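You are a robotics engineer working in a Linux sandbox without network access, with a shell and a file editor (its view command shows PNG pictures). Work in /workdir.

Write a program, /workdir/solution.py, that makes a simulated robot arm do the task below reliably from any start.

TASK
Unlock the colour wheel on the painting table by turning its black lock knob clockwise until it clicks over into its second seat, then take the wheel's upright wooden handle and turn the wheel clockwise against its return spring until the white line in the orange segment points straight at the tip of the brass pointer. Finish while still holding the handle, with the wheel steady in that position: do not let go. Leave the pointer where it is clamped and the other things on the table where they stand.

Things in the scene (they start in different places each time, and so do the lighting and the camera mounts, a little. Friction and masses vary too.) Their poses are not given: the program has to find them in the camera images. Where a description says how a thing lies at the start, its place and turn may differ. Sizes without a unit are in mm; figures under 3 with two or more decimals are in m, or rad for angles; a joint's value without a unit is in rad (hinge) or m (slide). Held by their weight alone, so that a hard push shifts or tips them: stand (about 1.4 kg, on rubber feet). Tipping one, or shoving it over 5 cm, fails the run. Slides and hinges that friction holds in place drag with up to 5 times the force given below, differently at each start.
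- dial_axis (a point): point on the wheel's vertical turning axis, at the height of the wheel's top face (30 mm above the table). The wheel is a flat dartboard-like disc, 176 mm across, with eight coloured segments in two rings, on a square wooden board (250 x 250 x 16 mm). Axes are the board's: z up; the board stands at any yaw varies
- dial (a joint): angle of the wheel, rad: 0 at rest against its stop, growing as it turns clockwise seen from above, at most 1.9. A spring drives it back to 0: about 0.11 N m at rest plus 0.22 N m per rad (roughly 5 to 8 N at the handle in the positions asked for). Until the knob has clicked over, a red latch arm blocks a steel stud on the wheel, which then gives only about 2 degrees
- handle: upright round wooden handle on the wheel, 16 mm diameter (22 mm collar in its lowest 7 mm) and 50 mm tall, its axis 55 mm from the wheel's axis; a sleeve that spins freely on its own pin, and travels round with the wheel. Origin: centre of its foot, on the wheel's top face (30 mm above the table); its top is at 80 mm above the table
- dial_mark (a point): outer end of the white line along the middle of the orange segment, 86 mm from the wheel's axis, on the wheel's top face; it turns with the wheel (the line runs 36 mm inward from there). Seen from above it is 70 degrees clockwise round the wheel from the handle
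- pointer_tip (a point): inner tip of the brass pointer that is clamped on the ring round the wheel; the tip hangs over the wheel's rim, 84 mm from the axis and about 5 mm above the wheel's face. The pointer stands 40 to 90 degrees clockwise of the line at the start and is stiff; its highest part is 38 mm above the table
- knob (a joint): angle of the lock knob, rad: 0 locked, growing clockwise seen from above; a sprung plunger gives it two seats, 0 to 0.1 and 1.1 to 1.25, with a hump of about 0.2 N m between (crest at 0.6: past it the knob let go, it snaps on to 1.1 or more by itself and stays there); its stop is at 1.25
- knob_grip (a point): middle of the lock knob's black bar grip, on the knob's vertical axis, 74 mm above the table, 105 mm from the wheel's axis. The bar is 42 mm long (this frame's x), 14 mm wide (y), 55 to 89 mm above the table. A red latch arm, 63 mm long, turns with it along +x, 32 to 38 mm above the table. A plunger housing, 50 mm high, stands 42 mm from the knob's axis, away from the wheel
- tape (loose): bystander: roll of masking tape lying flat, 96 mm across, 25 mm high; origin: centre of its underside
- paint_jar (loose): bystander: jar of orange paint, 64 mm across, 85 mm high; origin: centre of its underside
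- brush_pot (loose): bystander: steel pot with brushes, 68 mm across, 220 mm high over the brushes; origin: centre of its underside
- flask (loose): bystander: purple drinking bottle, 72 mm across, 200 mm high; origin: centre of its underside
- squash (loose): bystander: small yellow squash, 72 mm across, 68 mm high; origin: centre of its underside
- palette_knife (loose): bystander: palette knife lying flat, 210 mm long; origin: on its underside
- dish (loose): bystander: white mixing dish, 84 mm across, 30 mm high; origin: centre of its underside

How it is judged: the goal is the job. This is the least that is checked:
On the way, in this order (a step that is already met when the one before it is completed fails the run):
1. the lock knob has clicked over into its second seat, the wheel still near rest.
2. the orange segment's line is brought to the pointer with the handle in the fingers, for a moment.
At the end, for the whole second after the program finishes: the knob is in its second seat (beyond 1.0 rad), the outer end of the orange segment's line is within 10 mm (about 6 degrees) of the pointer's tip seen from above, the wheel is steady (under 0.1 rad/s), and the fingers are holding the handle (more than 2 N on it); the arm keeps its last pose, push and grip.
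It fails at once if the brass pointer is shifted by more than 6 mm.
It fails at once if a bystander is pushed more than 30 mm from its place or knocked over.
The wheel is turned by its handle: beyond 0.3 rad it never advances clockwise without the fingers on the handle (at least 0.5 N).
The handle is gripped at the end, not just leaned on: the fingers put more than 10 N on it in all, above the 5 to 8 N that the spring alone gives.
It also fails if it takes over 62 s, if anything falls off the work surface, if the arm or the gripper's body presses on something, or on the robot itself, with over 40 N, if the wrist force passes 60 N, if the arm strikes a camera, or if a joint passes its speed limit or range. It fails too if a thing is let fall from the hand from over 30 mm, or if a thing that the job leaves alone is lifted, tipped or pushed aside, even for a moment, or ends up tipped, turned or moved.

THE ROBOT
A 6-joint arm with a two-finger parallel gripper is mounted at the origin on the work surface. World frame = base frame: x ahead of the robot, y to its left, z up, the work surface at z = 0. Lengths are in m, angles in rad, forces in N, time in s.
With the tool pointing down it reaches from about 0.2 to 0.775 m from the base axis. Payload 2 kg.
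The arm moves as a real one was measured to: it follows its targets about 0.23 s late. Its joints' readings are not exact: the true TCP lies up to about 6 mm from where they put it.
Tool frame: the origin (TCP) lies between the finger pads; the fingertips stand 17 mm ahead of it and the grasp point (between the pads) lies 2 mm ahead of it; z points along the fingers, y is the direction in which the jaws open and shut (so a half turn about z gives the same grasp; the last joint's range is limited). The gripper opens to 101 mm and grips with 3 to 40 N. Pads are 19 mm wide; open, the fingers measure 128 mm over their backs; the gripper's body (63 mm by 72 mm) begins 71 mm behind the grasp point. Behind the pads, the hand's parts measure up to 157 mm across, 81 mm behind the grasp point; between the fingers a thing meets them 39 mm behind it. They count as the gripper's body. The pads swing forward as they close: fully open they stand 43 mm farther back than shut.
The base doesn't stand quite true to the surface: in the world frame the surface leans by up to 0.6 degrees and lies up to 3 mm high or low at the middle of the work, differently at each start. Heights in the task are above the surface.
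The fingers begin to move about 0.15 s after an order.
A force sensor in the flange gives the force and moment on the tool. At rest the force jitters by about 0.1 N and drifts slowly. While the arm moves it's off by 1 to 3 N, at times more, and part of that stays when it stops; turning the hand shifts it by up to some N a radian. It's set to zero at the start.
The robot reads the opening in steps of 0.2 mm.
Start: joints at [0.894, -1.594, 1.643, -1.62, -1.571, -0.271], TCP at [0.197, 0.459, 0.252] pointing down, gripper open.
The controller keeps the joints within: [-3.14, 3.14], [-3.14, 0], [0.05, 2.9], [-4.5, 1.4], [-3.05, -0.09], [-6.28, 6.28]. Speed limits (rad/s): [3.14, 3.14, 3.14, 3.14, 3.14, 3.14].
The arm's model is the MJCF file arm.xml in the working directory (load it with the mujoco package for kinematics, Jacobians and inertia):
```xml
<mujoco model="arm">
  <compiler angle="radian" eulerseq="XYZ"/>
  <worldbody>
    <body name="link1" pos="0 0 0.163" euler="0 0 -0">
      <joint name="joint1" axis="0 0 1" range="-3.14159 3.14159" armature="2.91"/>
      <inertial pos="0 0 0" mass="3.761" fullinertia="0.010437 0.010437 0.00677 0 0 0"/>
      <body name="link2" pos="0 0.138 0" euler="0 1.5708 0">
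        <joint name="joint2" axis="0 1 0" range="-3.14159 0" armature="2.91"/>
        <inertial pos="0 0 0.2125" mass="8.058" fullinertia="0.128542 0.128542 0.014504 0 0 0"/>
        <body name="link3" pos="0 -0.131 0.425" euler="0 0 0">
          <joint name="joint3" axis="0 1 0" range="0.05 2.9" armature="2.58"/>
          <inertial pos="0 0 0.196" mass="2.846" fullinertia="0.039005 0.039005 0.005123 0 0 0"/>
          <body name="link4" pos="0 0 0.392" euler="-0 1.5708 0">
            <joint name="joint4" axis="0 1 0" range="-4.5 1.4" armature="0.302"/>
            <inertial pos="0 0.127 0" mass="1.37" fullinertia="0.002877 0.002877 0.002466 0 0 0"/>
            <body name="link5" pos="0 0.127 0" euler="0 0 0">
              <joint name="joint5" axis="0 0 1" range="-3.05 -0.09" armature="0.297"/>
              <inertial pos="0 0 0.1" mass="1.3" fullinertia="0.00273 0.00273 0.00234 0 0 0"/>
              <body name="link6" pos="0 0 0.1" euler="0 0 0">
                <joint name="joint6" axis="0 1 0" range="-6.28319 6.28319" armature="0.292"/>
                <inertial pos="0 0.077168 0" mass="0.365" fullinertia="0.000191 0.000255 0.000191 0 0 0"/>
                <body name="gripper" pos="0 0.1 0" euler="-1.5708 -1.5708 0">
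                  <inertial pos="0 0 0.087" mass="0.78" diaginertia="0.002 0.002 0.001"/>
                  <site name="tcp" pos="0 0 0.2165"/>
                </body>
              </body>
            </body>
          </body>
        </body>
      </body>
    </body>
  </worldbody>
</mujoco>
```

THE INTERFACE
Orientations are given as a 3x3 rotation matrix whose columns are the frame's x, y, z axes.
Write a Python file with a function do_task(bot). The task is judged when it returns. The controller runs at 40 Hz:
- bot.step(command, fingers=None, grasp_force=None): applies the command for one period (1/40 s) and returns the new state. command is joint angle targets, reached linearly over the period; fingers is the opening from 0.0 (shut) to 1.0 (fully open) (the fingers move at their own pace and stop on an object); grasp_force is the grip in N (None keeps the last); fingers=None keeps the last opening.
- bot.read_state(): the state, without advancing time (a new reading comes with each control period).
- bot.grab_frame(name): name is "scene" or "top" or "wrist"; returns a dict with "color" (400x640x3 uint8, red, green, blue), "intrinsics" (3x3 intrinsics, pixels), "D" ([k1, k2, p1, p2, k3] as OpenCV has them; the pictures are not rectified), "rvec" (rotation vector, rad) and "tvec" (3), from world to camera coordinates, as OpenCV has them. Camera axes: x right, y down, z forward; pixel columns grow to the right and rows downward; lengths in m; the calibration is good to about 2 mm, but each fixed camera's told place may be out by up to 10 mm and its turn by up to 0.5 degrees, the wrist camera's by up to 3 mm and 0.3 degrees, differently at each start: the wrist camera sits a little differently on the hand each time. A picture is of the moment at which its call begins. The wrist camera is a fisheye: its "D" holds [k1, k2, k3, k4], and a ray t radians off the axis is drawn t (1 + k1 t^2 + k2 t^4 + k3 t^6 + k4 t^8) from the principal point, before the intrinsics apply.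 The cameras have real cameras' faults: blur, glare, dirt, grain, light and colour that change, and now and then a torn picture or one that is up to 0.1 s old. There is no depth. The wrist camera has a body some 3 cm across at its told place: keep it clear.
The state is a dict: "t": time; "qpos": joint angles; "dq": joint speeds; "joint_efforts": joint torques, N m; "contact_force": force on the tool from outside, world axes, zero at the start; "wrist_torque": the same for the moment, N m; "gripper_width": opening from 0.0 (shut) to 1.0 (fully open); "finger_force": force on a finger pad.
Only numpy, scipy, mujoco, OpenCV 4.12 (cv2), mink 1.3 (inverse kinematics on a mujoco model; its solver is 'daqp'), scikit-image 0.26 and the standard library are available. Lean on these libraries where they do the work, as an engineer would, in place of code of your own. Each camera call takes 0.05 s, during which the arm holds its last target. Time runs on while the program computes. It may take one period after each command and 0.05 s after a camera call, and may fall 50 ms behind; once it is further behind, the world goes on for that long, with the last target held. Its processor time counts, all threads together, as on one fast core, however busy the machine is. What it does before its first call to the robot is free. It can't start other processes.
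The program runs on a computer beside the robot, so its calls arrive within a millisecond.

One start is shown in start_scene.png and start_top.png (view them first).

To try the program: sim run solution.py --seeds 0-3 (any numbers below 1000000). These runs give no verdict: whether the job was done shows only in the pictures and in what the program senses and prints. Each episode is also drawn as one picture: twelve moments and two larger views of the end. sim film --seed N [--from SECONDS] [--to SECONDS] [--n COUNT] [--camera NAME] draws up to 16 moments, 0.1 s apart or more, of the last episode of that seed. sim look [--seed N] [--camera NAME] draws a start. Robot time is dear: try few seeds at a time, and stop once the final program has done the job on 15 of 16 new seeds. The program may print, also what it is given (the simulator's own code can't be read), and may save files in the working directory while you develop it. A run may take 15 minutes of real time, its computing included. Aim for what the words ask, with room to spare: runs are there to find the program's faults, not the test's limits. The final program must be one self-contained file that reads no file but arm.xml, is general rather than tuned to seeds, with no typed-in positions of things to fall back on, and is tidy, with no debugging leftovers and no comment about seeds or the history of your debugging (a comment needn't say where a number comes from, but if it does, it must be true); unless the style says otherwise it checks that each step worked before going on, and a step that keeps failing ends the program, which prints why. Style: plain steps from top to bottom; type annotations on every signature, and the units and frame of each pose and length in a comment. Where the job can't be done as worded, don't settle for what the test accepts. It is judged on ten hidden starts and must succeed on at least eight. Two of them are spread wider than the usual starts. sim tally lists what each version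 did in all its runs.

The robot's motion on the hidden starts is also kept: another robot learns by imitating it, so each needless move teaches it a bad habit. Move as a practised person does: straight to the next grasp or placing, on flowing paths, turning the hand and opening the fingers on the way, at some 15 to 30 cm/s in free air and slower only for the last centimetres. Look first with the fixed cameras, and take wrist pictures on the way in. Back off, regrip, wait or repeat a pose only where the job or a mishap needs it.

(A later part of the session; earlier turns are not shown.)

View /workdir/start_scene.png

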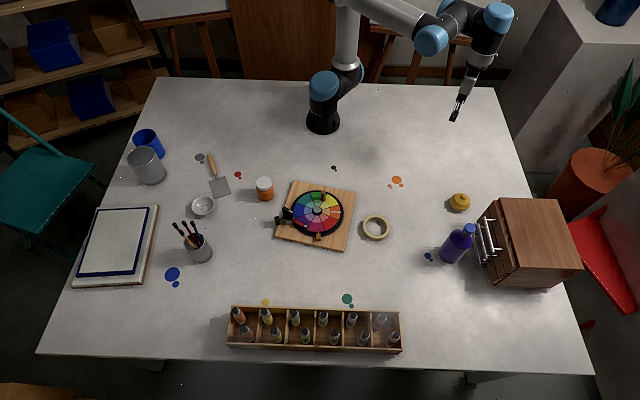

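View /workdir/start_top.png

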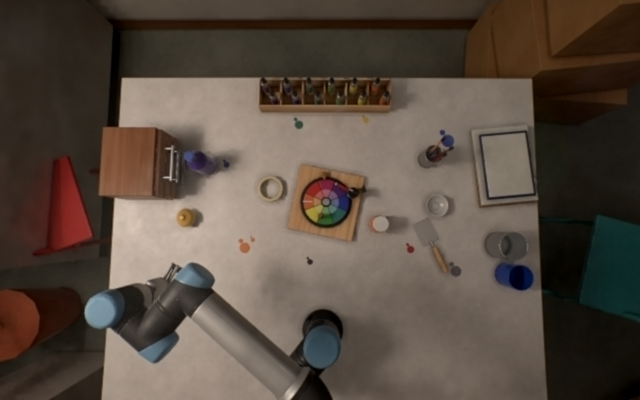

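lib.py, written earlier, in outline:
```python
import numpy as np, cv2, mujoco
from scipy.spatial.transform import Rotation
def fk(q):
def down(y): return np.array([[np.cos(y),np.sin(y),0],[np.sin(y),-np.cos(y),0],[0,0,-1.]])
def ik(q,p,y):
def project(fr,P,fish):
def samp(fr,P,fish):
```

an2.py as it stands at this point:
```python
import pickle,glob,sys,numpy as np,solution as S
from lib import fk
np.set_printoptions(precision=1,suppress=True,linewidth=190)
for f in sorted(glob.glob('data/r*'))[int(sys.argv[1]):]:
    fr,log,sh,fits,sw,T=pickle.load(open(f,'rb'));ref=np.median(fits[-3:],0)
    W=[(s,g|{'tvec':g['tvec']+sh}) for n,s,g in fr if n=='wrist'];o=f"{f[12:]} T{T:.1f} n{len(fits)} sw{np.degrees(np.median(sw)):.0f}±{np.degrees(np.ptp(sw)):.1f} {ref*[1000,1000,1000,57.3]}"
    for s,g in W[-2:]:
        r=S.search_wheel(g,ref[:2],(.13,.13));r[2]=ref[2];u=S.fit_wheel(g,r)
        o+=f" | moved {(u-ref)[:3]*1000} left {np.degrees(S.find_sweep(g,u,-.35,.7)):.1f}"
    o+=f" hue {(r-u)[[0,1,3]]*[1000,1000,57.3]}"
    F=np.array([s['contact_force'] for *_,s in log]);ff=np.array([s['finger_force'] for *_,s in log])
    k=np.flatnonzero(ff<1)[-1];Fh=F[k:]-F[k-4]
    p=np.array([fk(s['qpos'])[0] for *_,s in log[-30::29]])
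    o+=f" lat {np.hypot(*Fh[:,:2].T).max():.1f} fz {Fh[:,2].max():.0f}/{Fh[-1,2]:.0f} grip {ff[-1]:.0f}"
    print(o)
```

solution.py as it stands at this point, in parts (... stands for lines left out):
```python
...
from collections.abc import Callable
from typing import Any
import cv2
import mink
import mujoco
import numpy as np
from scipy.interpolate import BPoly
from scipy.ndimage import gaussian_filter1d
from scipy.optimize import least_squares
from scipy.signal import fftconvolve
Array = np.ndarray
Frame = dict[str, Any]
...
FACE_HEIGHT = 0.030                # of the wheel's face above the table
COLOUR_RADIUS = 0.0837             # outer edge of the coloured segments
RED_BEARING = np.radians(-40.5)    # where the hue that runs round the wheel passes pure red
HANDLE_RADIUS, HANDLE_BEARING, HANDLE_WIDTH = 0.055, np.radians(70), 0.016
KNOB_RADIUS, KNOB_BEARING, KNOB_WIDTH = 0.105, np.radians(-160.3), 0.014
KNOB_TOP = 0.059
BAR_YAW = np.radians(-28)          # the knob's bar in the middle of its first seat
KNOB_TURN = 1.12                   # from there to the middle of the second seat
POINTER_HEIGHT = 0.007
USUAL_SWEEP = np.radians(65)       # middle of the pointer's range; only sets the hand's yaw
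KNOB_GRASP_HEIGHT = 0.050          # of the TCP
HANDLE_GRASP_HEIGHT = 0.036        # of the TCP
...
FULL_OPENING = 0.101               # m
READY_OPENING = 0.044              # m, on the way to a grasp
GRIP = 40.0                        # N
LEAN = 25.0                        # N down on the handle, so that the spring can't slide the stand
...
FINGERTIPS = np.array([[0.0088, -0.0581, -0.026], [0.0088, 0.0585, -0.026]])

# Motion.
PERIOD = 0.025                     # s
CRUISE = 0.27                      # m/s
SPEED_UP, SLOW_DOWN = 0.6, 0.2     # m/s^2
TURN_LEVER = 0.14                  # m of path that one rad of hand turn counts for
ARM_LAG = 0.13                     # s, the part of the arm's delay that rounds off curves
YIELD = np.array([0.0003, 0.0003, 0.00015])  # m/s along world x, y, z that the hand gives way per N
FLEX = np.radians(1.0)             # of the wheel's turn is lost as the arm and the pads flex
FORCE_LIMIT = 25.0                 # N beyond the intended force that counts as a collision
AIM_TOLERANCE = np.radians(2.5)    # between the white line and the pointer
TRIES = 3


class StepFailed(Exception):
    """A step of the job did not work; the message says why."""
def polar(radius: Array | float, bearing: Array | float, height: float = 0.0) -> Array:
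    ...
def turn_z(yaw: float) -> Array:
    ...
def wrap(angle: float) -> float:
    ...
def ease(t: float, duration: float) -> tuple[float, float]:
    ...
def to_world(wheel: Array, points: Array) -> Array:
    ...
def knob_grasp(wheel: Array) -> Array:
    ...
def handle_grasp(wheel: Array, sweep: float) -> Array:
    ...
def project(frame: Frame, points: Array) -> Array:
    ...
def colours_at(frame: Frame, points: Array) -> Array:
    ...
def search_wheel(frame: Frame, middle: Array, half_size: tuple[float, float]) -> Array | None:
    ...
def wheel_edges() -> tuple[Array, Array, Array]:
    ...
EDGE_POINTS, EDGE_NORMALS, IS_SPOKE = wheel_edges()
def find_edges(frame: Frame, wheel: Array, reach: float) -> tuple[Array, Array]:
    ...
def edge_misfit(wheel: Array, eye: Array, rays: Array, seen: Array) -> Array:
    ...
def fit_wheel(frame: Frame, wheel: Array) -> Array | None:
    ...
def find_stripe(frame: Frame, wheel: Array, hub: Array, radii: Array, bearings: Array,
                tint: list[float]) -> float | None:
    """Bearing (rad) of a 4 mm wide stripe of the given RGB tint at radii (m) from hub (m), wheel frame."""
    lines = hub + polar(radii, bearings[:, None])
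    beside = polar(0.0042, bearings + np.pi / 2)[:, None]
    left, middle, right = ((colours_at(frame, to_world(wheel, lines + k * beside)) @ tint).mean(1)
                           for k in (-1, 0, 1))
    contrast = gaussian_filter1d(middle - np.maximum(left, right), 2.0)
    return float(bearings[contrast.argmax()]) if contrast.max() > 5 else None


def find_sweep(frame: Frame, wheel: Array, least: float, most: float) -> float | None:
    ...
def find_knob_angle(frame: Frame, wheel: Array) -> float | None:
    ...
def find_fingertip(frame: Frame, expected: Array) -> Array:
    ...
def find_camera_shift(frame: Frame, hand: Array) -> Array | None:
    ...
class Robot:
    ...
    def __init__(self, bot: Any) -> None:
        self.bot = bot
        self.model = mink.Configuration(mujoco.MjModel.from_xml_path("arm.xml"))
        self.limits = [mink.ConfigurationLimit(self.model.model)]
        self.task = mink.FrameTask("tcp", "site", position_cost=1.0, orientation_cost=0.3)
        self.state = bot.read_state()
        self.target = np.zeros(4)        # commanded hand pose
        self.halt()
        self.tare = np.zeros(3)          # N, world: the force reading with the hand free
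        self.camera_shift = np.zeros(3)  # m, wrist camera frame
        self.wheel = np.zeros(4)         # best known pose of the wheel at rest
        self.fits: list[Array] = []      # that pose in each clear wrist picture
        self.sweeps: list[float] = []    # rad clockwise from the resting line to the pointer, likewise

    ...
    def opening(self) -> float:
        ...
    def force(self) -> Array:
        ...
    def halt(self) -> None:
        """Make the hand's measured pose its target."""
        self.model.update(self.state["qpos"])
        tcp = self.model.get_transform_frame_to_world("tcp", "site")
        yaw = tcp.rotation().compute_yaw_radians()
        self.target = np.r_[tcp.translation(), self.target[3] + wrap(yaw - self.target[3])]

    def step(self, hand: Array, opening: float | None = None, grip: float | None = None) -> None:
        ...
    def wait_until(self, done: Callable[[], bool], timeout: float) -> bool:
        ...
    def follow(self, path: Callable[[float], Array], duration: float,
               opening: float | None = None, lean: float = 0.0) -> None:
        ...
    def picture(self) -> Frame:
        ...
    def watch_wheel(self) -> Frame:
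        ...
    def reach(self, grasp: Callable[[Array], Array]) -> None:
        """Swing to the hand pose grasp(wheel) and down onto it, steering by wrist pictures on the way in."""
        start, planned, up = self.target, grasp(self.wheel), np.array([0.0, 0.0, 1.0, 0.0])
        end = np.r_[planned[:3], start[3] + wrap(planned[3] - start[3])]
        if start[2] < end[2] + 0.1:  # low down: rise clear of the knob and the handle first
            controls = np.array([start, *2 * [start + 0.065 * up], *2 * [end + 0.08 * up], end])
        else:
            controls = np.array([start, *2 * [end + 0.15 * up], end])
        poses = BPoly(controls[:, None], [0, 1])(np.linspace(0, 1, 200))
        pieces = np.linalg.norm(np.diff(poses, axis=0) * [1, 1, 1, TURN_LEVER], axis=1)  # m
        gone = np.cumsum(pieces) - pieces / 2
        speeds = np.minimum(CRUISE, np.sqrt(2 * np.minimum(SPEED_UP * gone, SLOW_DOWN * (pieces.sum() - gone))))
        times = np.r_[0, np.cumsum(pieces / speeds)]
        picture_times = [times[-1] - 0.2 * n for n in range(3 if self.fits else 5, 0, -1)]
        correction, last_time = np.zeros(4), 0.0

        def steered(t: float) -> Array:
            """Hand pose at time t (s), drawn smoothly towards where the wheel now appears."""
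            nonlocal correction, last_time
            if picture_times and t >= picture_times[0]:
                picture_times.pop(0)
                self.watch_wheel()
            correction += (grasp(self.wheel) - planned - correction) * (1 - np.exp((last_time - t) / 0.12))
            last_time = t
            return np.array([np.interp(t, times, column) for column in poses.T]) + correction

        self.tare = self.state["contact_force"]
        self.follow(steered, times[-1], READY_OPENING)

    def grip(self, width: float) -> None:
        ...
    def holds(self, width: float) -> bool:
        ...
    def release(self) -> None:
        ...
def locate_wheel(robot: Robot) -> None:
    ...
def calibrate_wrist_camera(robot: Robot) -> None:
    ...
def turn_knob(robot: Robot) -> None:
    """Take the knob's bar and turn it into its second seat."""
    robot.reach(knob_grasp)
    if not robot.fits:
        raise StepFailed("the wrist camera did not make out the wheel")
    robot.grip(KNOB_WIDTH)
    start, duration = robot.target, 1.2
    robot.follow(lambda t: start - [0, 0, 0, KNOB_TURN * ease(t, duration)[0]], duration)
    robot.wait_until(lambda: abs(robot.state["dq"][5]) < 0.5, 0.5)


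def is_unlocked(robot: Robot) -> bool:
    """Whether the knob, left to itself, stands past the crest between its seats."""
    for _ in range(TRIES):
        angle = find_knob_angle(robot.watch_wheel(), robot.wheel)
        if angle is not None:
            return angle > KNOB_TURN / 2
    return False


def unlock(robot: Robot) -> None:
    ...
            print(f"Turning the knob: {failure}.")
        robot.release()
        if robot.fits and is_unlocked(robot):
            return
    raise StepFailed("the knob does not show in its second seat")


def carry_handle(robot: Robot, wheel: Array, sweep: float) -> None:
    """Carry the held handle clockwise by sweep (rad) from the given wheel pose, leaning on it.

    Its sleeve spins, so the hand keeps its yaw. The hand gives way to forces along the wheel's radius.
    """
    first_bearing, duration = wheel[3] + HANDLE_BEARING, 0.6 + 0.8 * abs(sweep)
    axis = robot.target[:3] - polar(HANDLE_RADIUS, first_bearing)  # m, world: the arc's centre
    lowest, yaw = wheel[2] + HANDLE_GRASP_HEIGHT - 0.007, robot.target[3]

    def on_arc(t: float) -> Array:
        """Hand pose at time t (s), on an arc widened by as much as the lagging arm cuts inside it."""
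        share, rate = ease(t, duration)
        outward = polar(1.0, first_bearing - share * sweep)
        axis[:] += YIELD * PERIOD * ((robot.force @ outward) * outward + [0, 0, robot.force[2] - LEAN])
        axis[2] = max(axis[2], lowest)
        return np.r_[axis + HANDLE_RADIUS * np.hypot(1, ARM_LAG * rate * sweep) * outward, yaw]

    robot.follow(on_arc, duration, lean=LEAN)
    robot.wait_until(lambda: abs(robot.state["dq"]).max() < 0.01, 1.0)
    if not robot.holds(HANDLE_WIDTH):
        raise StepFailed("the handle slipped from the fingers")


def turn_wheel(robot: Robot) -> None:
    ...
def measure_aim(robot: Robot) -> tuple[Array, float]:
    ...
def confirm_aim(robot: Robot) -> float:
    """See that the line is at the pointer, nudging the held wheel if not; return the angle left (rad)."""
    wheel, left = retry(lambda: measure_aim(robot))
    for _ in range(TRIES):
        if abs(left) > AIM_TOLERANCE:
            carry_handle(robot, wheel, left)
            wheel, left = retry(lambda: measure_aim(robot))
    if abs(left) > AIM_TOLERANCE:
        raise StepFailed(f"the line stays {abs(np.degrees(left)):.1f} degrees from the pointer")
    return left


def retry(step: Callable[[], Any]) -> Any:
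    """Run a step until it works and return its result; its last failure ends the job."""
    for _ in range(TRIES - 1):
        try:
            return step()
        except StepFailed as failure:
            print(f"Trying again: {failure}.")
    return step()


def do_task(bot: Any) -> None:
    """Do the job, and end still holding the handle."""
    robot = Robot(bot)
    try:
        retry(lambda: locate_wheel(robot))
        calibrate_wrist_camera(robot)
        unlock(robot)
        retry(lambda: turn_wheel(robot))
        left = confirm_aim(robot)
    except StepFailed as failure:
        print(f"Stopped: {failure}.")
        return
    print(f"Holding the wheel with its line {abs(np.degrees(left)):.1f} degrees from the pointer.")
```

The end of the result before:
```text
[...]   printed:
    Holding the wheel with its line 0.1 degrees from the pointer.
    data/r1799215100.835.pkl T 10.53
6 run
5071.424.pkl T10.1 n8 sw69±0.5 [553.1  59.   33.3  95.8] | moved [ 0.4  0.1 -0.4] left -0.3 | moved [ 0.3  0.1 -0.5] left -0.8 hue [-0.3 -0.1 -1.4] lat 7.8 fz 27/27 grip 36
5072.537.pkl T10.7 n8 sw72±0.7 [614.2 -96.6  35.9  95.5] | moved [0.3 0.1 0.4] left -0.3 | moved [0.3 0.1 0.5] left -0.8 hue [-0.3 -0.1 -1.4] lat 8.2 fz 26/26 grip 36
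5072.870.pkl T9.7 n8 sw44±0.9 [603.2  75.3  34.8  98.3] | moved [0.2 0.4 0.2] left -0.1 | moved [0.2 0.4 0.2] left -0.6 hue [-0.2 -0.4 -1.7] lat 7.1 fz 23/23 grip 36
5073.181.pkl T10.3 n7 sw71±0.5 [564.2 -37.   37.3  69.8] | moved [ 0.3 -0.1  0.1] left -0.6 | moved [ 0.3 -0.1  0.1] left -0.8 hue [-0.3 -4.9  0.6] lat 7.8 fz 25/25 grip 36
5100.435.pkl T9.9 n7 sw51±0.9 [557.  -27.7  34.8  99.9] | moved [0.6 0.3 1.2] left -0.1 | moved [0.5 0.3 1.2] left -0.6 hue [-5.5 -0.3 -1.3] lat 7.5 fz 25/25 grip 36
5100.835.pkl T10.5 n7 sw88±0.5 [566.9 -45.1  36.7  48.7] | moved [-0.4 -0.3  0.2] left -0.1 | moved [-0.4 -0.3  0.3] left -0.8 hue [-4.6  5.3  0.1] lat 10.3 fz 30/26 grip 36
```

```bash
cd /workdir; sed -i 's/FLEX = np.radians(1.0) /FLEX = np.radians(0.6) /' solution.py
python - <<'E'
import pickle,glob,numpy as np,solution as S
from lib import fk
np.set_printoptions(precision=1,suppress=True,linewidth=190)
for f in sorted(glob.glob('data/r*'))[-6:]:
    fr,log,sh,fits,sw,T=pickle.load(open(f,'rb'));w=np.median(fits[-3:],0)
    P=np.array([fk(s['qpos'])[0] for *_,s in log]);t=np.array([s['t'] for *_,s in log]);ff=np.array([s['finger_force'] for *_,s in log])
    tip=P[:,2]-.017-w[2];K=S.knob_grasp(w)[:2];H=S.handle_grasp(w,0)[:2]
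    dk=np.linalg.norm(P[:,:2]-K,axis=1);dh=np.linalg.norm(P[:,:2]-H,axis=1)
    F=np.array([s['contact_force'] for *_,s in log]);k=np.flatnonzero(ff>1)[0];e=k+np.flatnonzero(ff[k:]<1)[0]
    print('off-axis while below top: knob',round(dk[(tip<.061)&(dk<.07)].max()*1000,1),'handle',round(dh[(tip<.052)&(dh<.07)&(np.arange(len(t))<np.flatnonzero(ff<1)[-1])].max()*1000,1),
      'knob side force at grip/release',(F[k+4]-F[k-3]),(F[e-3]-F[e+3]))
v=np.linalg.norm(np.diff(P,axis=0),axis=1)/np.diff(t)*100
print(np.round(v[::2]).astype(int))
E
cat > fault.py <<'E'
exec(open('/workdir/dev.py').read())
_tk=turn_knob;_n=[0]
def turn_knob(robot):
    global KNOB_TURN
    _n[0]+=1;KNOB_TURN=0.35 if _n[0]==1 else 1.12
    _tk(robot)
_g=Robot.grip;_m=[0]
def grip(self,width):
    if width==HANDLE_WIDTH:
        _m[0]+=1
        if _m[0]==1:
            a=self.target;self.follow(lambda t:a+[0,0,.045*ease(t,.6)[0],0],.6);self.wait_until(lambda:False,.4)
        else: self.sweeps=[s-.15 for s in self.sweeps]
    _g(self,width)
Robot.grip=grip
E
sim run fault.py --seeds 19; python an2.py -1
```

```text
off-axis while below top: knob 3.2 handle 3.5 knob side force at grip/release [-5.5  1.1  8.8] [-6.3  3.8 10.1]
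off-axis while below top: knob 4.0 handle 2.6 knob side force at grip/release [-4.1  1.7  7. ] [-6.2  3.9  8. ]
off-axis while below top: knob 3.6 handle 3.3 knob side force at grip/release [-5.1  0.9  8.3] [-6.6  0.7  8.6]
off-axis while below top: knob 2.8 handle 3.3 knob side force at grip/release [-8.1  4.8 12.2] [-9.7  7.8 15.2]
off-axis while below top: knob 3.1 handle 3.3 knob side force at grip/release [-2.2  0.2  6. ] [-6.5  3.6  8.9]
off-axis while below top: knob 2.8 handle 3.2 knob side force at grip/release [-3.   1.4  7.3] [-2.9 -0.8  6.6]
[ 0  1  2  4  6  8 11 14 16 19 22 23 24 25 26 26 26 26 26 26 26 27 27 27 27 27 27 27 27 27 27 27 27 27 27 27 27 27 27 27 27 27 27 27 27 27 27 27 27 27 26 26 25 25 21 19 22 20 17 18 16 13 13
 10  9  9  7  6  5  5  4  3  2  1  1  1  0  1  0  0  0  0  0  0  0  0  0  0  0  0  0  0  0  0  0  0  0  0  0  0  0  0  0  0  0  0  0  1  0  0  0  0  1  3  4  7  9 12 14 15 16 16 17 17 17 18
 18 17 17 16 16 15 15 14 14 13 12 10 11 12 10  9  9  7  6  6  5  3  3  2  1  1  1  1  0  0  0  0  1  1  2  2  3  3  4  4  5  5  6  6  6  7  7  7  7  7  7  7  7  7  7  6  6  6  5  5  5  4  4
  3  3  2  2  1  1  0  0  0  0  0  0  0  0  0  0  0  0  0  0  0  0  0  0  0  0]
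seed 19: ran (21.02 s)
  peaks (forces smoothed over 0.04 s; joint_speed as a share of its limit): {'wrist_N': 27.13, 'joint_speed': 0.44}
  printed:
    Trying again: the fingers closed to -0 mm, not on 16 mm.
    Holding the wheel with its line 0.1 degrees from the pointer.
    data/r1799215170.068.pkl T 18.57
seed 19 drawn, picture: /workdir/pics/film_28_19.png
1 run
5170.068.pkl T18.6 n14 sw47±0.2 [516.8  12.2  34.2  85.8] | moved [0.1 0.3 1.2] left 0.1 | moved [0.1 0.3 1. ] left -0.3 hue [-5.1  4.7 -2.3] lat 6.9 fz 27/26 grip 35
```

```bash
cd /workdir; python - <<'E'
s=open('solution.py').read()
def rep(a,b):
    global s
    assert s.count(a)==1,a
    s=s.replace(a,b)
def between(a,b,new):
    global s
    i=s.index(a);j=s.index(b,i);s=s[:i]+new+s[j:]
rep("FORCE_LIMIT = 25.0                 # N beyond the intended force that counts as a collision","FORCE_LIMIT = 30.0                 # N of unmeant force that counts as a collision")
rep('''    robot.wait_until(lambda: abs(robot.state["dq"][5]) < 0.5, 0.5)
''','''    robot.wait_until(lambda: abs(robot.state["dq"][5]) < 0.5, 0.5)
    if not robot.holds(KNOB_WIDTH):
        raise StepFailed("the knob's bar slipped in the fingers")
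''')
between("def is_unlocked(","def carry_handle(",'''def look_at_knob(robot: Robot) -> float | None:
    """Clockwise angle (rad) of the free knob from its first seat; None if no picture shows it."""
    for _ in range(TRIES):
        angle = find_knob_angle(robot.watch_wheel(), robot.wheel)
        if angle is not None and robot.fits:
            return angle
    return None


def unlock(robot: Robot) -> None:
    """Click the knob over, let go and see that it stays past the crest between its seats."""
    fault = None
    try:
        turn_knob(robot)
    except StepFailed as failure:
        fault = failure
    robot.release()
    angle = look_at_knob(robot)
    if angle is None and fault is None:
        print("The knob's stripe is not clear: going by the full turn made with its bar in the fingers.")
    elif angle is None or angle < KNOB_TURN / 2:
        raise fault or StepFailed("the knob is not in its second seat")


''')
between('    wheel, left = retry(lambda: measure_aim(robot))\n    for','def retry(','''    for nudges in range(TRIES + 1):
        wheel, left = retry(lambda: measure_aim(robot))
        if abs(left) < AIM_TOLERANCE:
            return left
        if nudges < TRIES:
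            carry_handle(robot, wheel, left)
    raise StepFailed(f"the line stays {abs(np.degrees(left)):.1f} degrees from the pointer")


''')
rep("        unlock(robot)\n","        retry(lambda: unlock(robot))\n")
rep("        self.tare = np.zeros(3)          # N","        self.tare = np.zeros(3)          # N")
rep("        tcp = self.model","        tcp = self.model")
rep("        start, planned, up = self.target, grasp(self.wheel), np.array([0.0, 0.0, 1.0, 0.0])\n","        # A Bezier curve of hand poses, timed by its length.\n        start, planned, up = self.target, grasp(self.wheel), np.array([0.0, 0.0, 1.0, 0.0])  # up: 1 m\n")
rep("    zoom = 5\n","    zoom = 5  # lengths here are in pixels\n")
rep("    beside = polar(0.0042, bearings + np.pi / 2)[:, None]\n","    beside = polar(0.0042, bearings + np.pi / 2)[:, None]  # m\n")
rep("    lowest, yaw = wheel[2] + HANDLE_GRASP_HEIGHT - 0.007, robot.target[3]\n","    lowest = wheel[2] + HANDLE_GRASP_HEIGHT - 0.007                # m, world: keeps the fingers off the collar\n    yaw = robot.target[3]\n")
rep("YIELD = np.array([0.0003, 0.0003, 0.00015])  # m/s along world x, y, z that the hand gives way per N","YIELD = np.array([3, 3, 1.5]) / 1e4  # m/s along world x, y, z that the hand gives way per N")
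open('solution.py','w').write(s)
E
cat solution.py; awk 'length>120' solution.py; python -c "
import pickle,glob,numpy as np
for f in sorted(glob.glob('data/r*'))[-7:]:
    log=pickle.load(open(f,'rb'))[1];F=np.array([s['contact_force'] for *_,s in log]);ff=np.array([s['finger_force'] for *_,s in log])
    k=np.flatnonzero(ff>1)[0];e=k+np.flatnonzero(ff[k:]<1)[0];print(np.linalg.norm(F[k:e]-F[k-5],axis=1).max().round(1),end=' ')"
```

```text
"""Unlock the colour wheel, turn its white line to the brass pointer and hold it there.

Lengths are in m, angles in rad, forces in N and times in s. Bearings and yaws grow
anticlockwise seen from above. A pose is (x, y, z, yaw) in the world frame:
  hand pose:  the TCP, with the tool pointing down and its x axis along yaw;
  wheel pose: the centre of the wheel's top face, with the white line along yaw.
The wheel frame has its origin and x axis at the wheel pose, and z up.
"""
from collections.abc import Callable
from typing import Any

import cv2
import mink
import mujoco
import numpy as np
from scipy.interpolate import BPoly
from scipy.ndimage import gaussian_filter1d
from scipy.optimize import least_squares
from scipy.signal import fftconvolve

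Array = np.ndarray
Frame = dict[str, Any]

# The stand, in the wheel frame with the wheel at rest (m, rad).
FACE_HEIGHT = 0.030                # of the wheel's face above the table
COLOUR_RADIUS = 0.0837             # outer edge of the coloured segments
RED_BEARING = np.radians(-40.5)    # where the hue that runs round the wheel passes pure red
HANDLE_RADIUS, HANDLE_BEARING, HANDLE_WIDTH = 0.055, np.radians(70), 0.016
KNOB_RADIUS, KNOB_BEARING, KNOB_WIDTH = 0.105, np.radians(-160.3), 0.014
KNOB_TOP = 0.059
BAR_YAW = np.radians(-28)          # the knob's bar in the middle of its first seat
KNOB_TURN = 1.12                   # from there to the middle of the second seat
POINTER_HEIGHT = 0.007
USUAL_SWEEP = np.radians(65)       # middle of the pointer's range; only sets the hand's yaw
KNOB_GRASP_HEIGHT = 0.050          # of the TCP
HANDLE_GRASP_HEIGHT = 0.036        # of the TCP

# The hand.
FULL_OPENING = 0.101               # m
READY_OPENING = 0.044              # m, on the way to a grasp
GRIP = 40.0                        # N
LEAN = 25.0                        # N down on the handle, so that the spring can't slide the stand
# Marks on the fully open fingertips' outlines as the wrist camera sees them (m, tool frame).
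FINGERTIPS = np.array([[0.0088, -0.0581, -0.026], [0.0088, 0.0585, -0.026]])

# Motion.
PERIOD = 0.025                     # s
CRUISE = 0.27                      # m/s
SPEED_UP, SLOW_DOWN = 0.6, 0.2     # m/s^2
TURN_LEVER = 0.14                  # m of path that one rad of hand turn counts for
ARM_LAG = 0.13                     # s, the part of the arm's delay that rounds off curves
YIELD = np.array([3, 3, 1.5]) / 1e4  # m/s along world x, y, z that the hand gives way per N
FLEX = np.radians(0.6)             # of the wheel's turn is lost as the arm and the pads flex
FORCE_LIMIT = 30.0                 # N of unmeant force that counts as a collision
AIM_TOLERANCE = np.radians(2.5)    # between the white line and the pointer
TRIES = 3


class StepFailed(Exception):
    """A step of the job did not work; the message says why."""


# ---------------------------------------------------------------- geometry

def polar(radius: Array | float, bearing: Array | float, height: float = 0.0) -> Array:
    """Points (..., 3) in m from cylindrical coordinates about a frame's z axis."""
    return np.stack(np.broadcast_arrays(radius * np.cos(bearing), radius * np.sin(bearing), height), -1)


def turn_z(yaw: float) -> Array:
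    """Rotation matrix of yaw (rad) about z."""
    return cv2.Rodrigues(np.array([0.0, 0.0, yaw]))[0]


def wrap(angle: float) -> float:
    """The same angle within [-pi, pi) rad."""
    return (angle + np.pi) % (2 * np.pi) - np.pi


def ease(t: float, duration: float) -> tuple[float, float]:
    """Share done, and its rate (1/s), at time t of a move from rest to rest in duration (s)."""
    phase = np.pi * t / duration
    return (1 - np.cos(phase)) / 2, np.pi / 2 * np.sin(phase) / duration


def to_world(wheel: Array, points: Array) -> Array:
    """World points (m) from points in the wheel frame (m)."""
    return points @ turn_z(wheel[3]).T + wheel[:3]


def knob_grasp(wheel: Array) -> Array:
    """Hand pose with the jaws across the locked knob's bar and the camera over the wheel."""
    return np.r_[to_world(wheel, polar(KNOB_RADIUS, KNOB_BEARING, KNOB_GRASP_HEIGHT)), wheel[3] + BAR_YAW]


def handle_grasp(wheel: Array, sweep: float) -> Array:
    """Hand pose on the handle, the jaws in line with its travel over a clockwise sweep (rad)."""
    place = to_world(wheel, polar(HANDLE_RADIUS, HANDLE_BEARING, HANDLE_GRASP_HEIGHT))
    return np.r_[place, wheel[3] + HANDLE_BEARING - np.pi - sweep / 2]


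# ---------------------------------------------------------------- vision

def project(frame: Frame, points: Array) -> Array:
    """Pixels (..., 2) at which world points (..., 3), in m, are drawn."""
    local = points.reshape(-1, 1, 3) @ cv2.Rodrigues(frame["rvec"])[0].T + frame["tvec"]
    if len(frame["D"]) == 4:
        pixels = cv2.fisheye.distortPoints(local[..., :2] / local[..., 2:], frame["intrinsics"], frame["D"])
    else:
        pixels = cv2.projectPoints(local, np.zeros(3), np.zeros(3), frame["intrinsics"], frame["D"])[0]
    return pixels.reshape(*points.shape[:-1], 2)


def colours_at(frame: Frame, points: Array) -> Array:
    """RGB values (n, ..., 3) seen at world points (n, ..., 3), in m; black outside the picture."""
    pixels = project(frame, points).reshape(len(points), -1, 2).astype(np.float32)
    return cv2.remap(frame["color"], pixels, None, cv2.INTER_LINEAR).reshape(points.shape).astype(float)


def search_wheel(frame: Frame, middle: Array, half_size: tuple[float, float]) -> Array | None:
    """Rough wheel pose: where the hue runs once round a disc, in a world rectangle (m)."""
    cell = 0.005  # m
    x, y = np.meshgrid(*(m + np.arange(-h, h, cell) for m, h in zip(middle, half_size)))
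    rgb = colours_at(frame, np.stack([x, y, np.full_like(x, FACE_HEIGHT)], -1)) + 10
    hue = rgb @ np.exp(2j * np.pi / 3 * np.arange(3)) / rgb.sum(-1)
    side = np.arange(-17, 18) * cell
    disc = -side - 1j * side[:, None]
    kernel = ((abs(disc) > 0.02) & (abs(disc) < COLOUR_RADIUS)) * np.exp(-1j * np.angle(disc))
    kernel /= abs(kernel).sum()
    match = fftconvolve(hue, kernel, "same")
    # A patch of one colour matches both senses of hue alike; only the wheel prefers one.
    score = abs(match) - abs(fftconvolve(hue, kernel.conj(), "same"))
    best = np.unravel_index(score.argmax(), score.shape)
    if score[best] < 0.055:
        return None
    return np.array([x[best], y[best], FACE_HEIGHT, -np.angle(match[best]) - RED_BEARING])


def wheel_edges() -> tuple[Array, Array, Array]:
    """Points (m) on the dark spokes and the colours' rim, their normals (wheel frame), and which are spokes."""
    spoke, radius = (g.ravel() for g in np.meshgrid(
        np.radians(22.5 + 45 * np.arange(8)), [0.028, 0.035, 0.042, 0.056, 0.063, 0.070, 0.077]))
    rim = np.radians(45 * np.arange(8)[:, None] + [-16, -8, 8, 16]).ravel()
    points = np.r_[polar(radius, spoke), polar(COLOUR_RADIUS, rim)]
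    normals = np.r_[polar(1.0, spoke + np.pi / 2), polar(1.0, rim)]
    return points, normals, np.arange(len(points)) < len(spoke)


EDGE_POINTS, EDGE_NORMALS, IS_SPOKE = wheel_edges()


def find_edges(frame: Frame, wheel: Array, reach: float) -> tuple[Array, Array]:
    """The wheel's edge points (m, world) as seen within reach (m) of their places, and which were seen."""
    step, flank = 0.0004, 6  # m between samples; samples from a spoke's middle to the colour beside it
    across = np.arange(-reach - flank * step, reach + flank * step, step)
    along = np.cross(EDGE_NORMALS, [0, 0, 1])[:, None] * np.array([[-0.0015], [0.0015]])
    strips = (EDGE_POINTS[:, None] + along)[:, :, None] + EDGE_NORMALS[:, None, None] * across[:, None]
    light = gaussian_filter1d(colours_at(frame, to_world(wheel, strips)).max(-1).mean(1), 1.2)
    before, here, after = light[:, :-2 * flank], light[:, flank:-flank], light[:, 2 * flank:]
    fall = -4 * np.gradient(light, axis=1)[:, flank:-flank]
    score = np.where(IS_SPOKE[:, None], np.sqrt(before * after) - here, fall)
    row, column = np.arange(len(score)), score[:, 1:-1].argmax(1) + 1
    left, peak, right = (score[row, column + k] for k in (-1, 0, 1))
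    seen = (peak >= np.maximum(left, right)) & (peak > np.maximum(4, 0.15 * before[row, column]))
    offset = across[flank + column] + step / 2 * (left - right) / np.minimum(left - 2 * peak + right, -1e-6)
    return to_world(wheel, EDGE_POINTS + EDGE_NORMALS * offset[:, None])[seen], seen


def edge_misfit(wheel: Array, eye: Array, rays: Array, seen: Array) -> Array:
    """How far (mm) the rays from the eye (m, world) meet the wheel's face from its seen edges."""
    hits = eye + rays * (wheel[2] - eye[2]) / rays[:, 2:]
    local = (hits - wheel[:3]) @ turn_z(wheel[3])
    return 1000 * ((local - EDGE_POINTS[seen]) * EDGE_NORMALS[seen]).sum(1)


def fit_wheel(frame: Frame, wheel: Array) -> Array | None:
    """Exact wheel pose in a wrist picture, from a rough one; None if its edges aren't clear."""
    eye = -cv2.Rodrigues(frame["rvec"])[0].T @ frame["tvec"]  # m, world
    for reach in (0.012, 0.004, 0.003):  # m
        points, seen = find_edges(frame, wheel, reach)
        if seen.sum() < 30:
            return None
        fit = least_squares(edge_misfit, wheel, args=(eye, points - eye, seen), loss="cauchy",
                            f_scale=120 * reach, x_scale=[1, 1, 1, 10], max_nfev=12, ftol=1e-3)
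        wheel = fit.x
    agreeing = IS_SPOKE[seen][abs(fit.fun) < 0.8]
    return wheel if agreeing.sum() >= 22 and (~agreeing).sum() >= 10 else None


def find_stripe(frame: Frame, wheel: Array, hub: Array, radii: Array, bearings: Array,
                tint: list[float]) -> float | None:
    """Bearing (rad) of a 4 mm wide stripe of the given RGB tint at radii (m) from hub (m), wheel frame."""
    lines = hub + polar(radii, bearings[:, None])
    beside = polar(0.0042, bearings + np.pi / 2)[:, None]  # m
    left, middle, right = ((colours_at(frame, to_world(wheel, lines + k * beside)) @ tint).mean(1)
                           for k in (-1, 0, 1))
    contrast = gaussian_filter1d(middle - np.maximum(left, right), 2.0)
    return float(bearings[contrast.argmax()]) if contrast.max() > 5 else None


def find_sweep(frame: Frame, wheel: Array, least: float, most: float) -> float | None:
    """Clockwise angle (rad) from the white line to the pointer, looked for between least and most."""
    bearing = find_stripe(frame, wheel, np.array([0, 0, POINTER_HEIGHT]), np.linspace(0.0865, 0.0905, 5),
                          -np.arange(least, most, 0.004), [0.7, 0.3, -0.7])
    return None if bearing is None else -bearing


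def find_knob_angle(frame: Frame, wheel: Array) -> float | None:
    """Clockwise angle (rad) of the knob from its first seat, by the white stripe on its bar."""
    bearing = find_stripe(frame, wheel, polar(KNOB_RADIUS, KNOB_BEARING, KNOB_TOP), np.linspace(0.007, 0.016, 10),
                          BAR_YAW - np.arange(-0.3, 1.5, 0.02), [0.33, 0.33, 0.33])
    return None if bearing is None else BAR_YAW - bearing


def find_fingertip(frame: Frame, expected: Array) -> Array:
    """Pixel of a dark fingertip's mark near the expected pixel: its middle column and top row."""
    zoom = 5  # lengths here are in pixels
    corner = np.round(expected).astype(int) - [30, 14]
    patch = frame["color"][corner[1]:corner[1] + 36, corner[0]:corner[0] + 61].max(-1)
    patch = cv2.resize(patch.astype(np.float32), None, fx=zoom, fy=zoom)
    level = (np.median(patch[:3 * zoom]) + np.median(patch[-12 * zoom:, 26 * zoom:35 * zoom])) / 2
    dark = cv2.morphologyEx((patch < level).astype(np.uint8), cv2.MORPH_CLOSE, np.ones((1, 4 * zoom + 1)))
    labels = cv2.connectedComponents(dark)[1]
    finger = labels == labels[-8 * zoom, 30 * zoom]
    top = np.argmax(finger.sum(1) >= 12 * zoom)
    columns = np.flatnonzero(finger[top:top + 6 * zoom + 1].any(0))
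    return corner + (np.array([(columns[0] + columns[-1] + 1) / 2, top]) / zoom - 0.5)


def find_camera_shift(frame: Frame, hand: Array) -> Array | None:
    """Correction to the wrist camera's tvec (m, camera frame) that puts the open fingertips where it sees them."""
    tips = hand[:3] + (FINGERTIPS * [1, -1, -1]) @ turn_z(hand[3]).T  # m, world
    seen = np.array([find_fingertip(frame, pixel) for pixel in project(frame, tips)])
    fit = least_squares(lambda shift: (project(frame | {"tvec": frame["tvec"] + shift}, tips) - seen).ravel(),
                        np.zeros(3))
    return fit.x if abs(fit.fun).max() < 1.2 and np.linalg.norm(fit.x) < 0.007 else None


# ---------------------------------------------------------------- the robot

class Robot:
    """The arm with its tool pointing down, and what its wrist camera has seen of the wheel."""

    def __init__(self, bot: Any) -> None:
        self.bot = bot
        self.model = mink.Configuration(mujoco.MjModel.from_xml_path("arm.xml"))
        self.limits = [mink.ConfigurationLimit(self.model.model)]
        self.task = mink.FrameTask("tcp", "site", position_cost=1.0, orientation_cost=0.3)
        self.state = bot.read_state()
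        self.target = np.zeros(4)        # commanded hand pose
        self.halt()
        self.tare = np.zeros(3)          # N, world: the force reading with the hand free
        self.camera_shift = np.zeros(3)  # m, wrist camera frame
        self.wheel = np.zeros(4)         # best known pose of the wheel at rest
        self.fits: list[Array] = []      # that pose in each clear wrist picture
        self.sweeps: list[float] = []    # rad clockwise from the resting line to the pointer, likewise

    @property
    def opening(self) -> float:
        """Gap between the pads, m."""
        return self.state["gripper_width"] * FULL_OPENING

    @property
    def force(self) -> Array:
        """Force on the hand from outside (N, world)."""
        return self.state["contact_force"] - self.tare

    def halt(self) -> None:
        """Make the hand's measured pose its target."""
        self.model.update(self.state["qpos"])
        tcp = self.model.get_transform_frame_to_world("tcp", "site")
        yaw = tcp.rotation().compute_yaw_radians()
        self.target = np.r_[tcp.translation(), self.target[3] + wrap(yaw - self.target[3])]

    def step(self, hand: Array, opening: float | None = None, grip: float | None = None) -> None:
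        """Command a hand pose, and if given an opening (m) and a grip (N), for one period."""
        facing = mink.SO3.from_z_radians(hand[3]) @ mink.SO3.from_x_radians(np.pi)
        self.task.set_target(mink.SE3.from_rotation_and_translation(facing, hand[:3]))
        for _ in range(2):
            speeds = mink.solve_ik(self.model, [self.task], PERIOD, "daqp", damping=1e-6, limits=self.limits)
            self.model.integrate_inplace(speeds, PERIOD)
        self.target = hand
        self.state = self.bot.step(self.model.q, None if opening is None else opening / FULL_OPENING, grip)

    def wait_until(self, done: Callable[[], bool], timeout: float) -> bool:
        """Hold the target until done() or for timeout (s); tell whether it came true."""
        end = self.state["t"] + timeout
        while not done() and self.state["t"] < end:
            self.step(self.target)
        return done()

    def follow(self, path: Callable[[float], Array], duration: float,
               opening: float | None = None, lean: float = 0.0) -> None:
        """Follow the hand poses path(t) for duration (s); stop on a force far from the meant downward lean (N)."""
        start, elapsed = self.bot.read_state()["t"], 0.0
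        while elapsed < duration:
            elapsed = min(self.bot.read_state()["t"] - start + PERIOD, duration)
            self.step(path(elapsed), opening)
            if np.linalg.norm(self.force - [0, 0, lean / 2]) > FORCE_LIMIT:
                self.halt()
                self.step(self.target)
                raise StepFailed("the hand met an unexpected force")

    def picture(self) -> Frame:
        """A wrist picture, with the camera's place corrected."""
        frame = self.bot.grab_frame("wrist")
        return frame | {"tvec": frame["tvec"] + self.camera_shift}

    def watch_wheel(self) -> Frame:
        """Note the resting wheel and the pointer in a new wrist picture; the median drops late or torn ones."""
        frame = self.picture()
        if not self.fits:
            rough = search_wheel(frame, self.wheel[:2], (0.13, 0.13))
            if rough is not None and np.linalg.norm(rough[:2] - self.wheel[:2]) < 0.04:
                self.wheel = np.r_[rough[:2], self.wheel[2:]]
        fit = fit_wheel(frame, self.wheel)
        if fit is not None:
            self.fits.append(fit)
            self.wheel = np.median(self.fits[-3:], axis=0)
            sweep = find_sweep(frame, fit, np.radians(30), np.radians(100))
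            if sweep is not None:
                self.sweeps.append(sweep)
        return frame

    def reach(self, grasp: Callable[[Array], Array]) -> None:
        """Swing to the hand pose grasp(wheel) and down onto it, steering by wrist pictures on the way in."""
        # A Bezier curve of hand poses, timed by its length.
        start, planned, up = self.target, grasp(self.wheel), np.array([0.0, 0.0, 1.0, 0.0])  # up: 1 m
        end = np.r_[planned[:3], start[3] + wrap(planned[3] - start[3])]
        if start[2] < end[2] + 0.1:  # low down: rise clear of the knob and the handle first
            controls = np.array([start, *2 * [start + 0.065 * up], *2 * [end + 0.08 * up], end])
        else:
            controls = np.array([start, *2 * [end + 0.15 * up], end])
        poses = BPoly(controls[:, None], [0, 1])(np.linspace(0, 1, 200))
        pieces = np.linalg.norm(np.diff(poses, axis=0) * [1, 1, 1, TURN_LEVER], axis=1)  # m
        gone = np.cumsum(pieces) - pieces / 2
        speeds = np.minimum(CRUISE, np.sqrt(2 * np.minimum(SPEED_UP * gone, SLOW_DOWN * (pieces.sum() - gone))))
        times = np.r_[0, np.cumsum(pieces / speeds)]
        picture_times = [times[-1] - 0.2 * n for n in range(3 if self.fits else 5, 0, -1)]
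        correction, last_time = np.zeros(4), 0.0

        def steered(t: float) -> Array:
            """Hand pose at time t (s), drawn smoothly towards where the wheel now appears."""
            nonlocal correction, last_time
            if picture_times and t >= picture_times[0]:
                picture_times.pop(0)
                self.watch_wheel()
            correction += (grasp(self.wheel) - planned - correction) * (1 - np.exp((last_time - t) / 0.12))
            last_time = t
            return np.array([np.interp(t, times, column) for column in poses.T]) + correction

        self.tare = self.state["contact_force"]
        self.follow(steered, times[-1], READY_OPENING)

    def grip(self, width: float) -> None:
        """Close the fingers on a thing of the given width (m)."""
        readings = []
        for _ in range(8):  # the pads take longer than this to touch
            self.step(self.target, 0.0, GRIP)
            readings.append(self.state["contact_force"])
        self.tare = np.median(readings, axis=0)
        if not self.wait_until(lambda: self.holds(width), 1.5):
            raise StepFailed(f"the fingers closed to {self.opening * 1000:.0f} mm, not on {width * 1000:.0f} mm")

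    def holds(self, width: float) -> bool:
        """Whether the pads press firmly on a thing of the given width (m)."""
        return -0.005 < self.opening - width < 0.003 and self.state["finger_force"] > GRIP / 2

    def release(self) -> None:
        """Open the fingers clear of what they hold, if anything."""
        if self.opening < 0.028:
            self.step(self.target, READY_OPENING)
        if not self.wait_until(lambda: self.opening > 0.028, 1.5):
            raise StepFailed("the fingers did not open")


# ---------------------------------------------------------------- the steps

def locate_wheel(robot: Robot) -> None:
    """Find the wheel roughly with the fixed cameras, anywhere within the arm's reach."""
    views = [search_wheel(robot.bot.grab_frame(name), np.array([0.45, 0.0]), (0.45, 0.6)) for name in ("top", "scene")]
    views = [view for view in views if view is not None]
    if not views:
        raise StepFailed("the fixed cameras show no colour wheel")
    apart = np.r_[views[-1][:3] - views[0][:3], wrap(views[-1][3] - views[0][3])]
    if np.linalg.norm(apart[:3]) > 0.06 or abs(apart[3]) > 0.4:
        raise StepFailed("the fixed cameras disagree about the wheel")
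    robot.wheel = views[0] + apart / 2


def calibrate_wrist_camera(robot: Robot) -> None:
    """Correct the wrist camera's place by the open fingertips; if they aren't clear, keep the told place."""
    shifts = [find_camera_shift(robot.bot.grab_frame("wrist"), robot.target) for _ in range(3)]
    shifts = [shift for shift in shifts if shift is not None]
    if shifts:
        robot.camera_shift = np.median(shifts, axis=0)
    else:
        print("The fingertips are not clear in the wrist picture: using the camera's told place.")


def turn_knob(robot: Robot) -> None:
    """Take the knob's bar and turn it into its second seat."""
    robot.reach(knob_grasp)
    if not robot.fits:
        raise StepFailed("the wrist camera did not make out the wheel")
    robot.grip(KNOB_WIDTH)
    start, duration = robot.target, 1.2
    robot.follow(lambda t: start - [0, 0, 0, KNOB_TURN * ease(t, duration)[0]], duration)
    robot.wait_until(lambda: abs(robot.state["dq"][5]) < 0.5, 0.5)
    if not robot.holds(KNOB_WIDTH):
        raise StepFailed("the knob's bar slipped in the fingers")


def look_at_knob(robot: Robot) -> float | None:
    """Clockwise angle (rad) of the free knob from its first seat; None if no picture shows it."""
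    for _ in range(TRIES):
        angle = find_knob_angle(robot.watch_wheel(), robot.wheel)
        if angle is not None and robot.fits:
            return angle
    return None


def unlock(robot: Robot) -> None:
    """Click the knob over, let go and see that it stays past the crest between its seats."""
    fault = None
    try:
        turn_knob(robot)
    except StepFailed as failure:
        fault = failure
    robot.release()
    angle = look_at_knob(robot)
    if angle is None and fault is None:
        print("The knob's stripe is not clear: going by the full turn made with its bar in the fingers.")
    elif angle is None or angle < KNOB_TURN / 2:
        raise fault or StepFailed("the knob is not in its second seat")


def carry_handle(robot: Robot, wheel: Array, sweep: float) -> None:
    """Carry the held handle clockwise by sweep (rad) from the given wheel pose, leaning on it.

    Its sleeve spins, so the hand keeps its yaw. The hand gives way to forces along the wheel's radius.
    """
    first_bearing, duration = wheel[3] + HANDLE_BEARING, 0.6 + 0.8 * abs(sweep)
    axis = robot.target[:3] - polar(HANDLE_RADIUS, first_bearing)  # m, world: the arc's centre
    lowest = wheel[2] + HANDLE_GRASP_HEIGHT - 0.007                # m, world: keeps the fingers off the collar
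    yaw = robot.target[3]

    def on_arc(t: float) -> Array:
        """Hand pose at time t (s), on an arc widened by as much as the lagging arm cuts inside it."""
        share, rate = ease(t, duration)
        outward = polar(1.0, first_bearing - share * sweep)
        axis[:] += YIELD * PERIOD * ((robot.force @ outward) * outward + [0, 0, robot.force[2] - LEAN])
        axis[2] = max(axis[2], lowest)
        return np.r_[axis + HANDLE_RADIUS * np.hypot(1, ARM_LAG * rate * sweep) * outward, yaw]

    robot.follow(on_arc, duration, lean=LEAN)
    robot.wait_until(lambda: abs(robot.state["dq"]).max() < 0.01, 1.0)
    if not robot.holds(HANDLE_WIDTH):
        raise StepFailed("the handle slipped from the fingers")


def turn_wheel(robot: Robot) -> None:
    """Take the resting wheel's handle and turn the line to the pointer."""
    robot.release()
    expected = np.median(robot.sweeps) if robot.sweeps else USUAL_SWEEP
    robot.reach(lambda wheel: handle_grasp(wheel, expected))
    if not robot.sweeps:
        raise StepFailed("the wrist camera did not make out the pointer")
    robot.grip(HANDLE_WIDTH)
    carry_handle(robot, robot.wheel, np.median(robot.sweeps) + FLEX)


def measure_aim(robot: Robot) -> tuple[Array, float]:
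    """The held wheel's pose, and the clockwise angle (rad) left from its line to the pointer."""
    frame = robot.picture()
    rough = search_wheel(frame, robot.wheel[:2], (0.13, 0.13))
    wheel = None if rough is None else fit_wheel(frame, np.r_[rough[:2], robot.wheel[2], rough[3]])
    left = None if wheel is None else find_sweep(frame, wheel, -0.35, 0.7)
    if left is None:
        raise StepFailed("the line and the pointer are not clear in the wrist picture")
    return wheel, left


def confirm_aim(robot: Robot) -> float:
    """See that the line is at the pointer, nudging the held wheel if not; return the angle left (rad)."""
    for nudges in range(TRIES + 1):
        wheel, left = retry(lambda: measure_aim(robot))
        if abs(left) < AIM_TOLERANCE:
            return left
        if nudges < TRIES:
            carry_handle(robot, wheel, left)
    raise StepFailed(f"the line stays {abs(np.degrees(left)):.1f} degrees from the pointer")


def retry(step: Callable[[], Any]) -> Any:
    """Run a step until it works and return its result; its last failure ends the job."""
    for _ in range(TRIES - 1):
        try:
            return step()
        except StepFailed as failure:
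            print(f"Trying again: {failure}.")
    return step()


def do_task(bot: Any) -> None:
    """Do the job, and end still holding the handle."""
    robot = Robot(bot)
    try:
        retry(lambda: locate_wheel(robot))
        calibrate_wrist_camera(robot)
        retry(lambda: unlock(robot))
        retry(lambda: turn_wheel(robot))
        left = confirm_aim(robot)
    except StepFailed as failure:
        print(f"Stopped: {failure}.")
        return
    print(f"Holding the wheel with its line {abs(np.degrees(left)):.1f} degrees from the pointer.")
15.3 12.4 12.7 23.0 11.8 9.2 11.0
```

```bash
cd /workdir; python - <<'E'
s=open('solution.py').read()
def rep(a,b):
    global s
    assert s.count(a)==1,a
    s=s.replace(a,b)
rep("def find_fingertip(frame: Frame, expected: Array) -> Array:","def find_fingertip(frame: Frame, expected: Array) -> Array | None:")
rep("    return corner + (np.array([(columns[0]","    if top == 0 or not len(columns):\n        return None\n    return corner + (np.array([(columns[0]")
rep("    seen = np.array([find_fingertip(frame, pixel) for pixel in project(frame, tips)])\n","    seen = [find_fingertip(frame, pixel) for pixel in project(frame, tips)]\n    if any(pixel is None for pixel in seen):\n        return None\n")
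open('solution.py','w').write(s)
E
sim run solution.py --seeds 100-107
```

```text
seed 100: ran (11.3 s)
  peaks (forces smoothed over 0.04 s; joint_speed as a share of its limit): {'wrist_N': 26.8, 'joint_speed': 0.49}
  printed:
    Holding the wheel with its line 0.6 degrees from the pointer.
seed 101: ran (11.32 s)
  peaks (forces smoothed over 0.04 s; joint_speed as a share of its limit): {'wrist_N': 27.15, 'joint_speed': 0.44}
  printed:
    Holding the wheel with its line 0.1 degrees from the pointer.
seed 102: ran (11.32 s)
  peaks (forces smoothed over 0.04 s; joint_speed as a share of its limit): {'wrist_N': 27.57, 'joint_speed': 0.45}
  printed:
    Holding the wheel with its line 0.1 degrees from the pointer.
seed 103: ran (11.55 s)
  peaks (forces smoothed over 0.04 s; joint_speed as a share of its limit): {'wrist_N': 28.89, 'joint_speed': 0.44}
  printed:
    Holding the wheel with its line 0.3 degrees from the pointer.
seed 104: ran (10.85 s)
  peaks (forces smoothed over 0.04 s; joint_speed as a share of its limit): {'wrist_N': 25.97, 'joint_speed': 0.44}
  printed:
    Holding the wheel with its line 0.1 degrees from the pointer.
seed 105: ran (11.27 s)
  peaks (forces smoothed over 0.04 s; joint_speed as a share of its limit): {'wrist_N': 25.01, 'joint_speed': 0.44}
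  printed:
    Holding the wheel with its line 0.3 degrees from the pointer.
seed 106: ran (12.05 s)
  peaks (forces smoothed over 0.04 s; joint_speed as a share of its limit): {'wrist_N': 29.24, 'joint_speed': 0.44}
  printed:
    Holding the wheel with its line 0.8 degrees from the pointer.
seed 107: ran (11.37 s)
  peaks (forces smoothed over 0.04 s; joint_speed as a share of its limit): {'wrist_N': 25.87, 'joint_speed': 0.44}
  printed:
    Holding the wheel with its line 0.6 degrees from the pointer.
seed 100 drawn, picture: /workdir/pics/film_36_100.png
seed 101 drawn, picture: /workdir/pics/film_36_101.png
seed 102 drawn, picture: /workdir/pics/film_36_102.png
seed 103 drawn, picture: /workdir/pics/film_36_103.png
seed 104 drawn, picture: /workdir/pics/film_36_104.png
seed 105 drawn, picture: /workdir/pics/film_36_105.png
seed 106 drawn, picture: /workdir/pics/film_36_106.png
seed 107 drawn, picture: /workdir/pics/film_36_107.png
8 run
```

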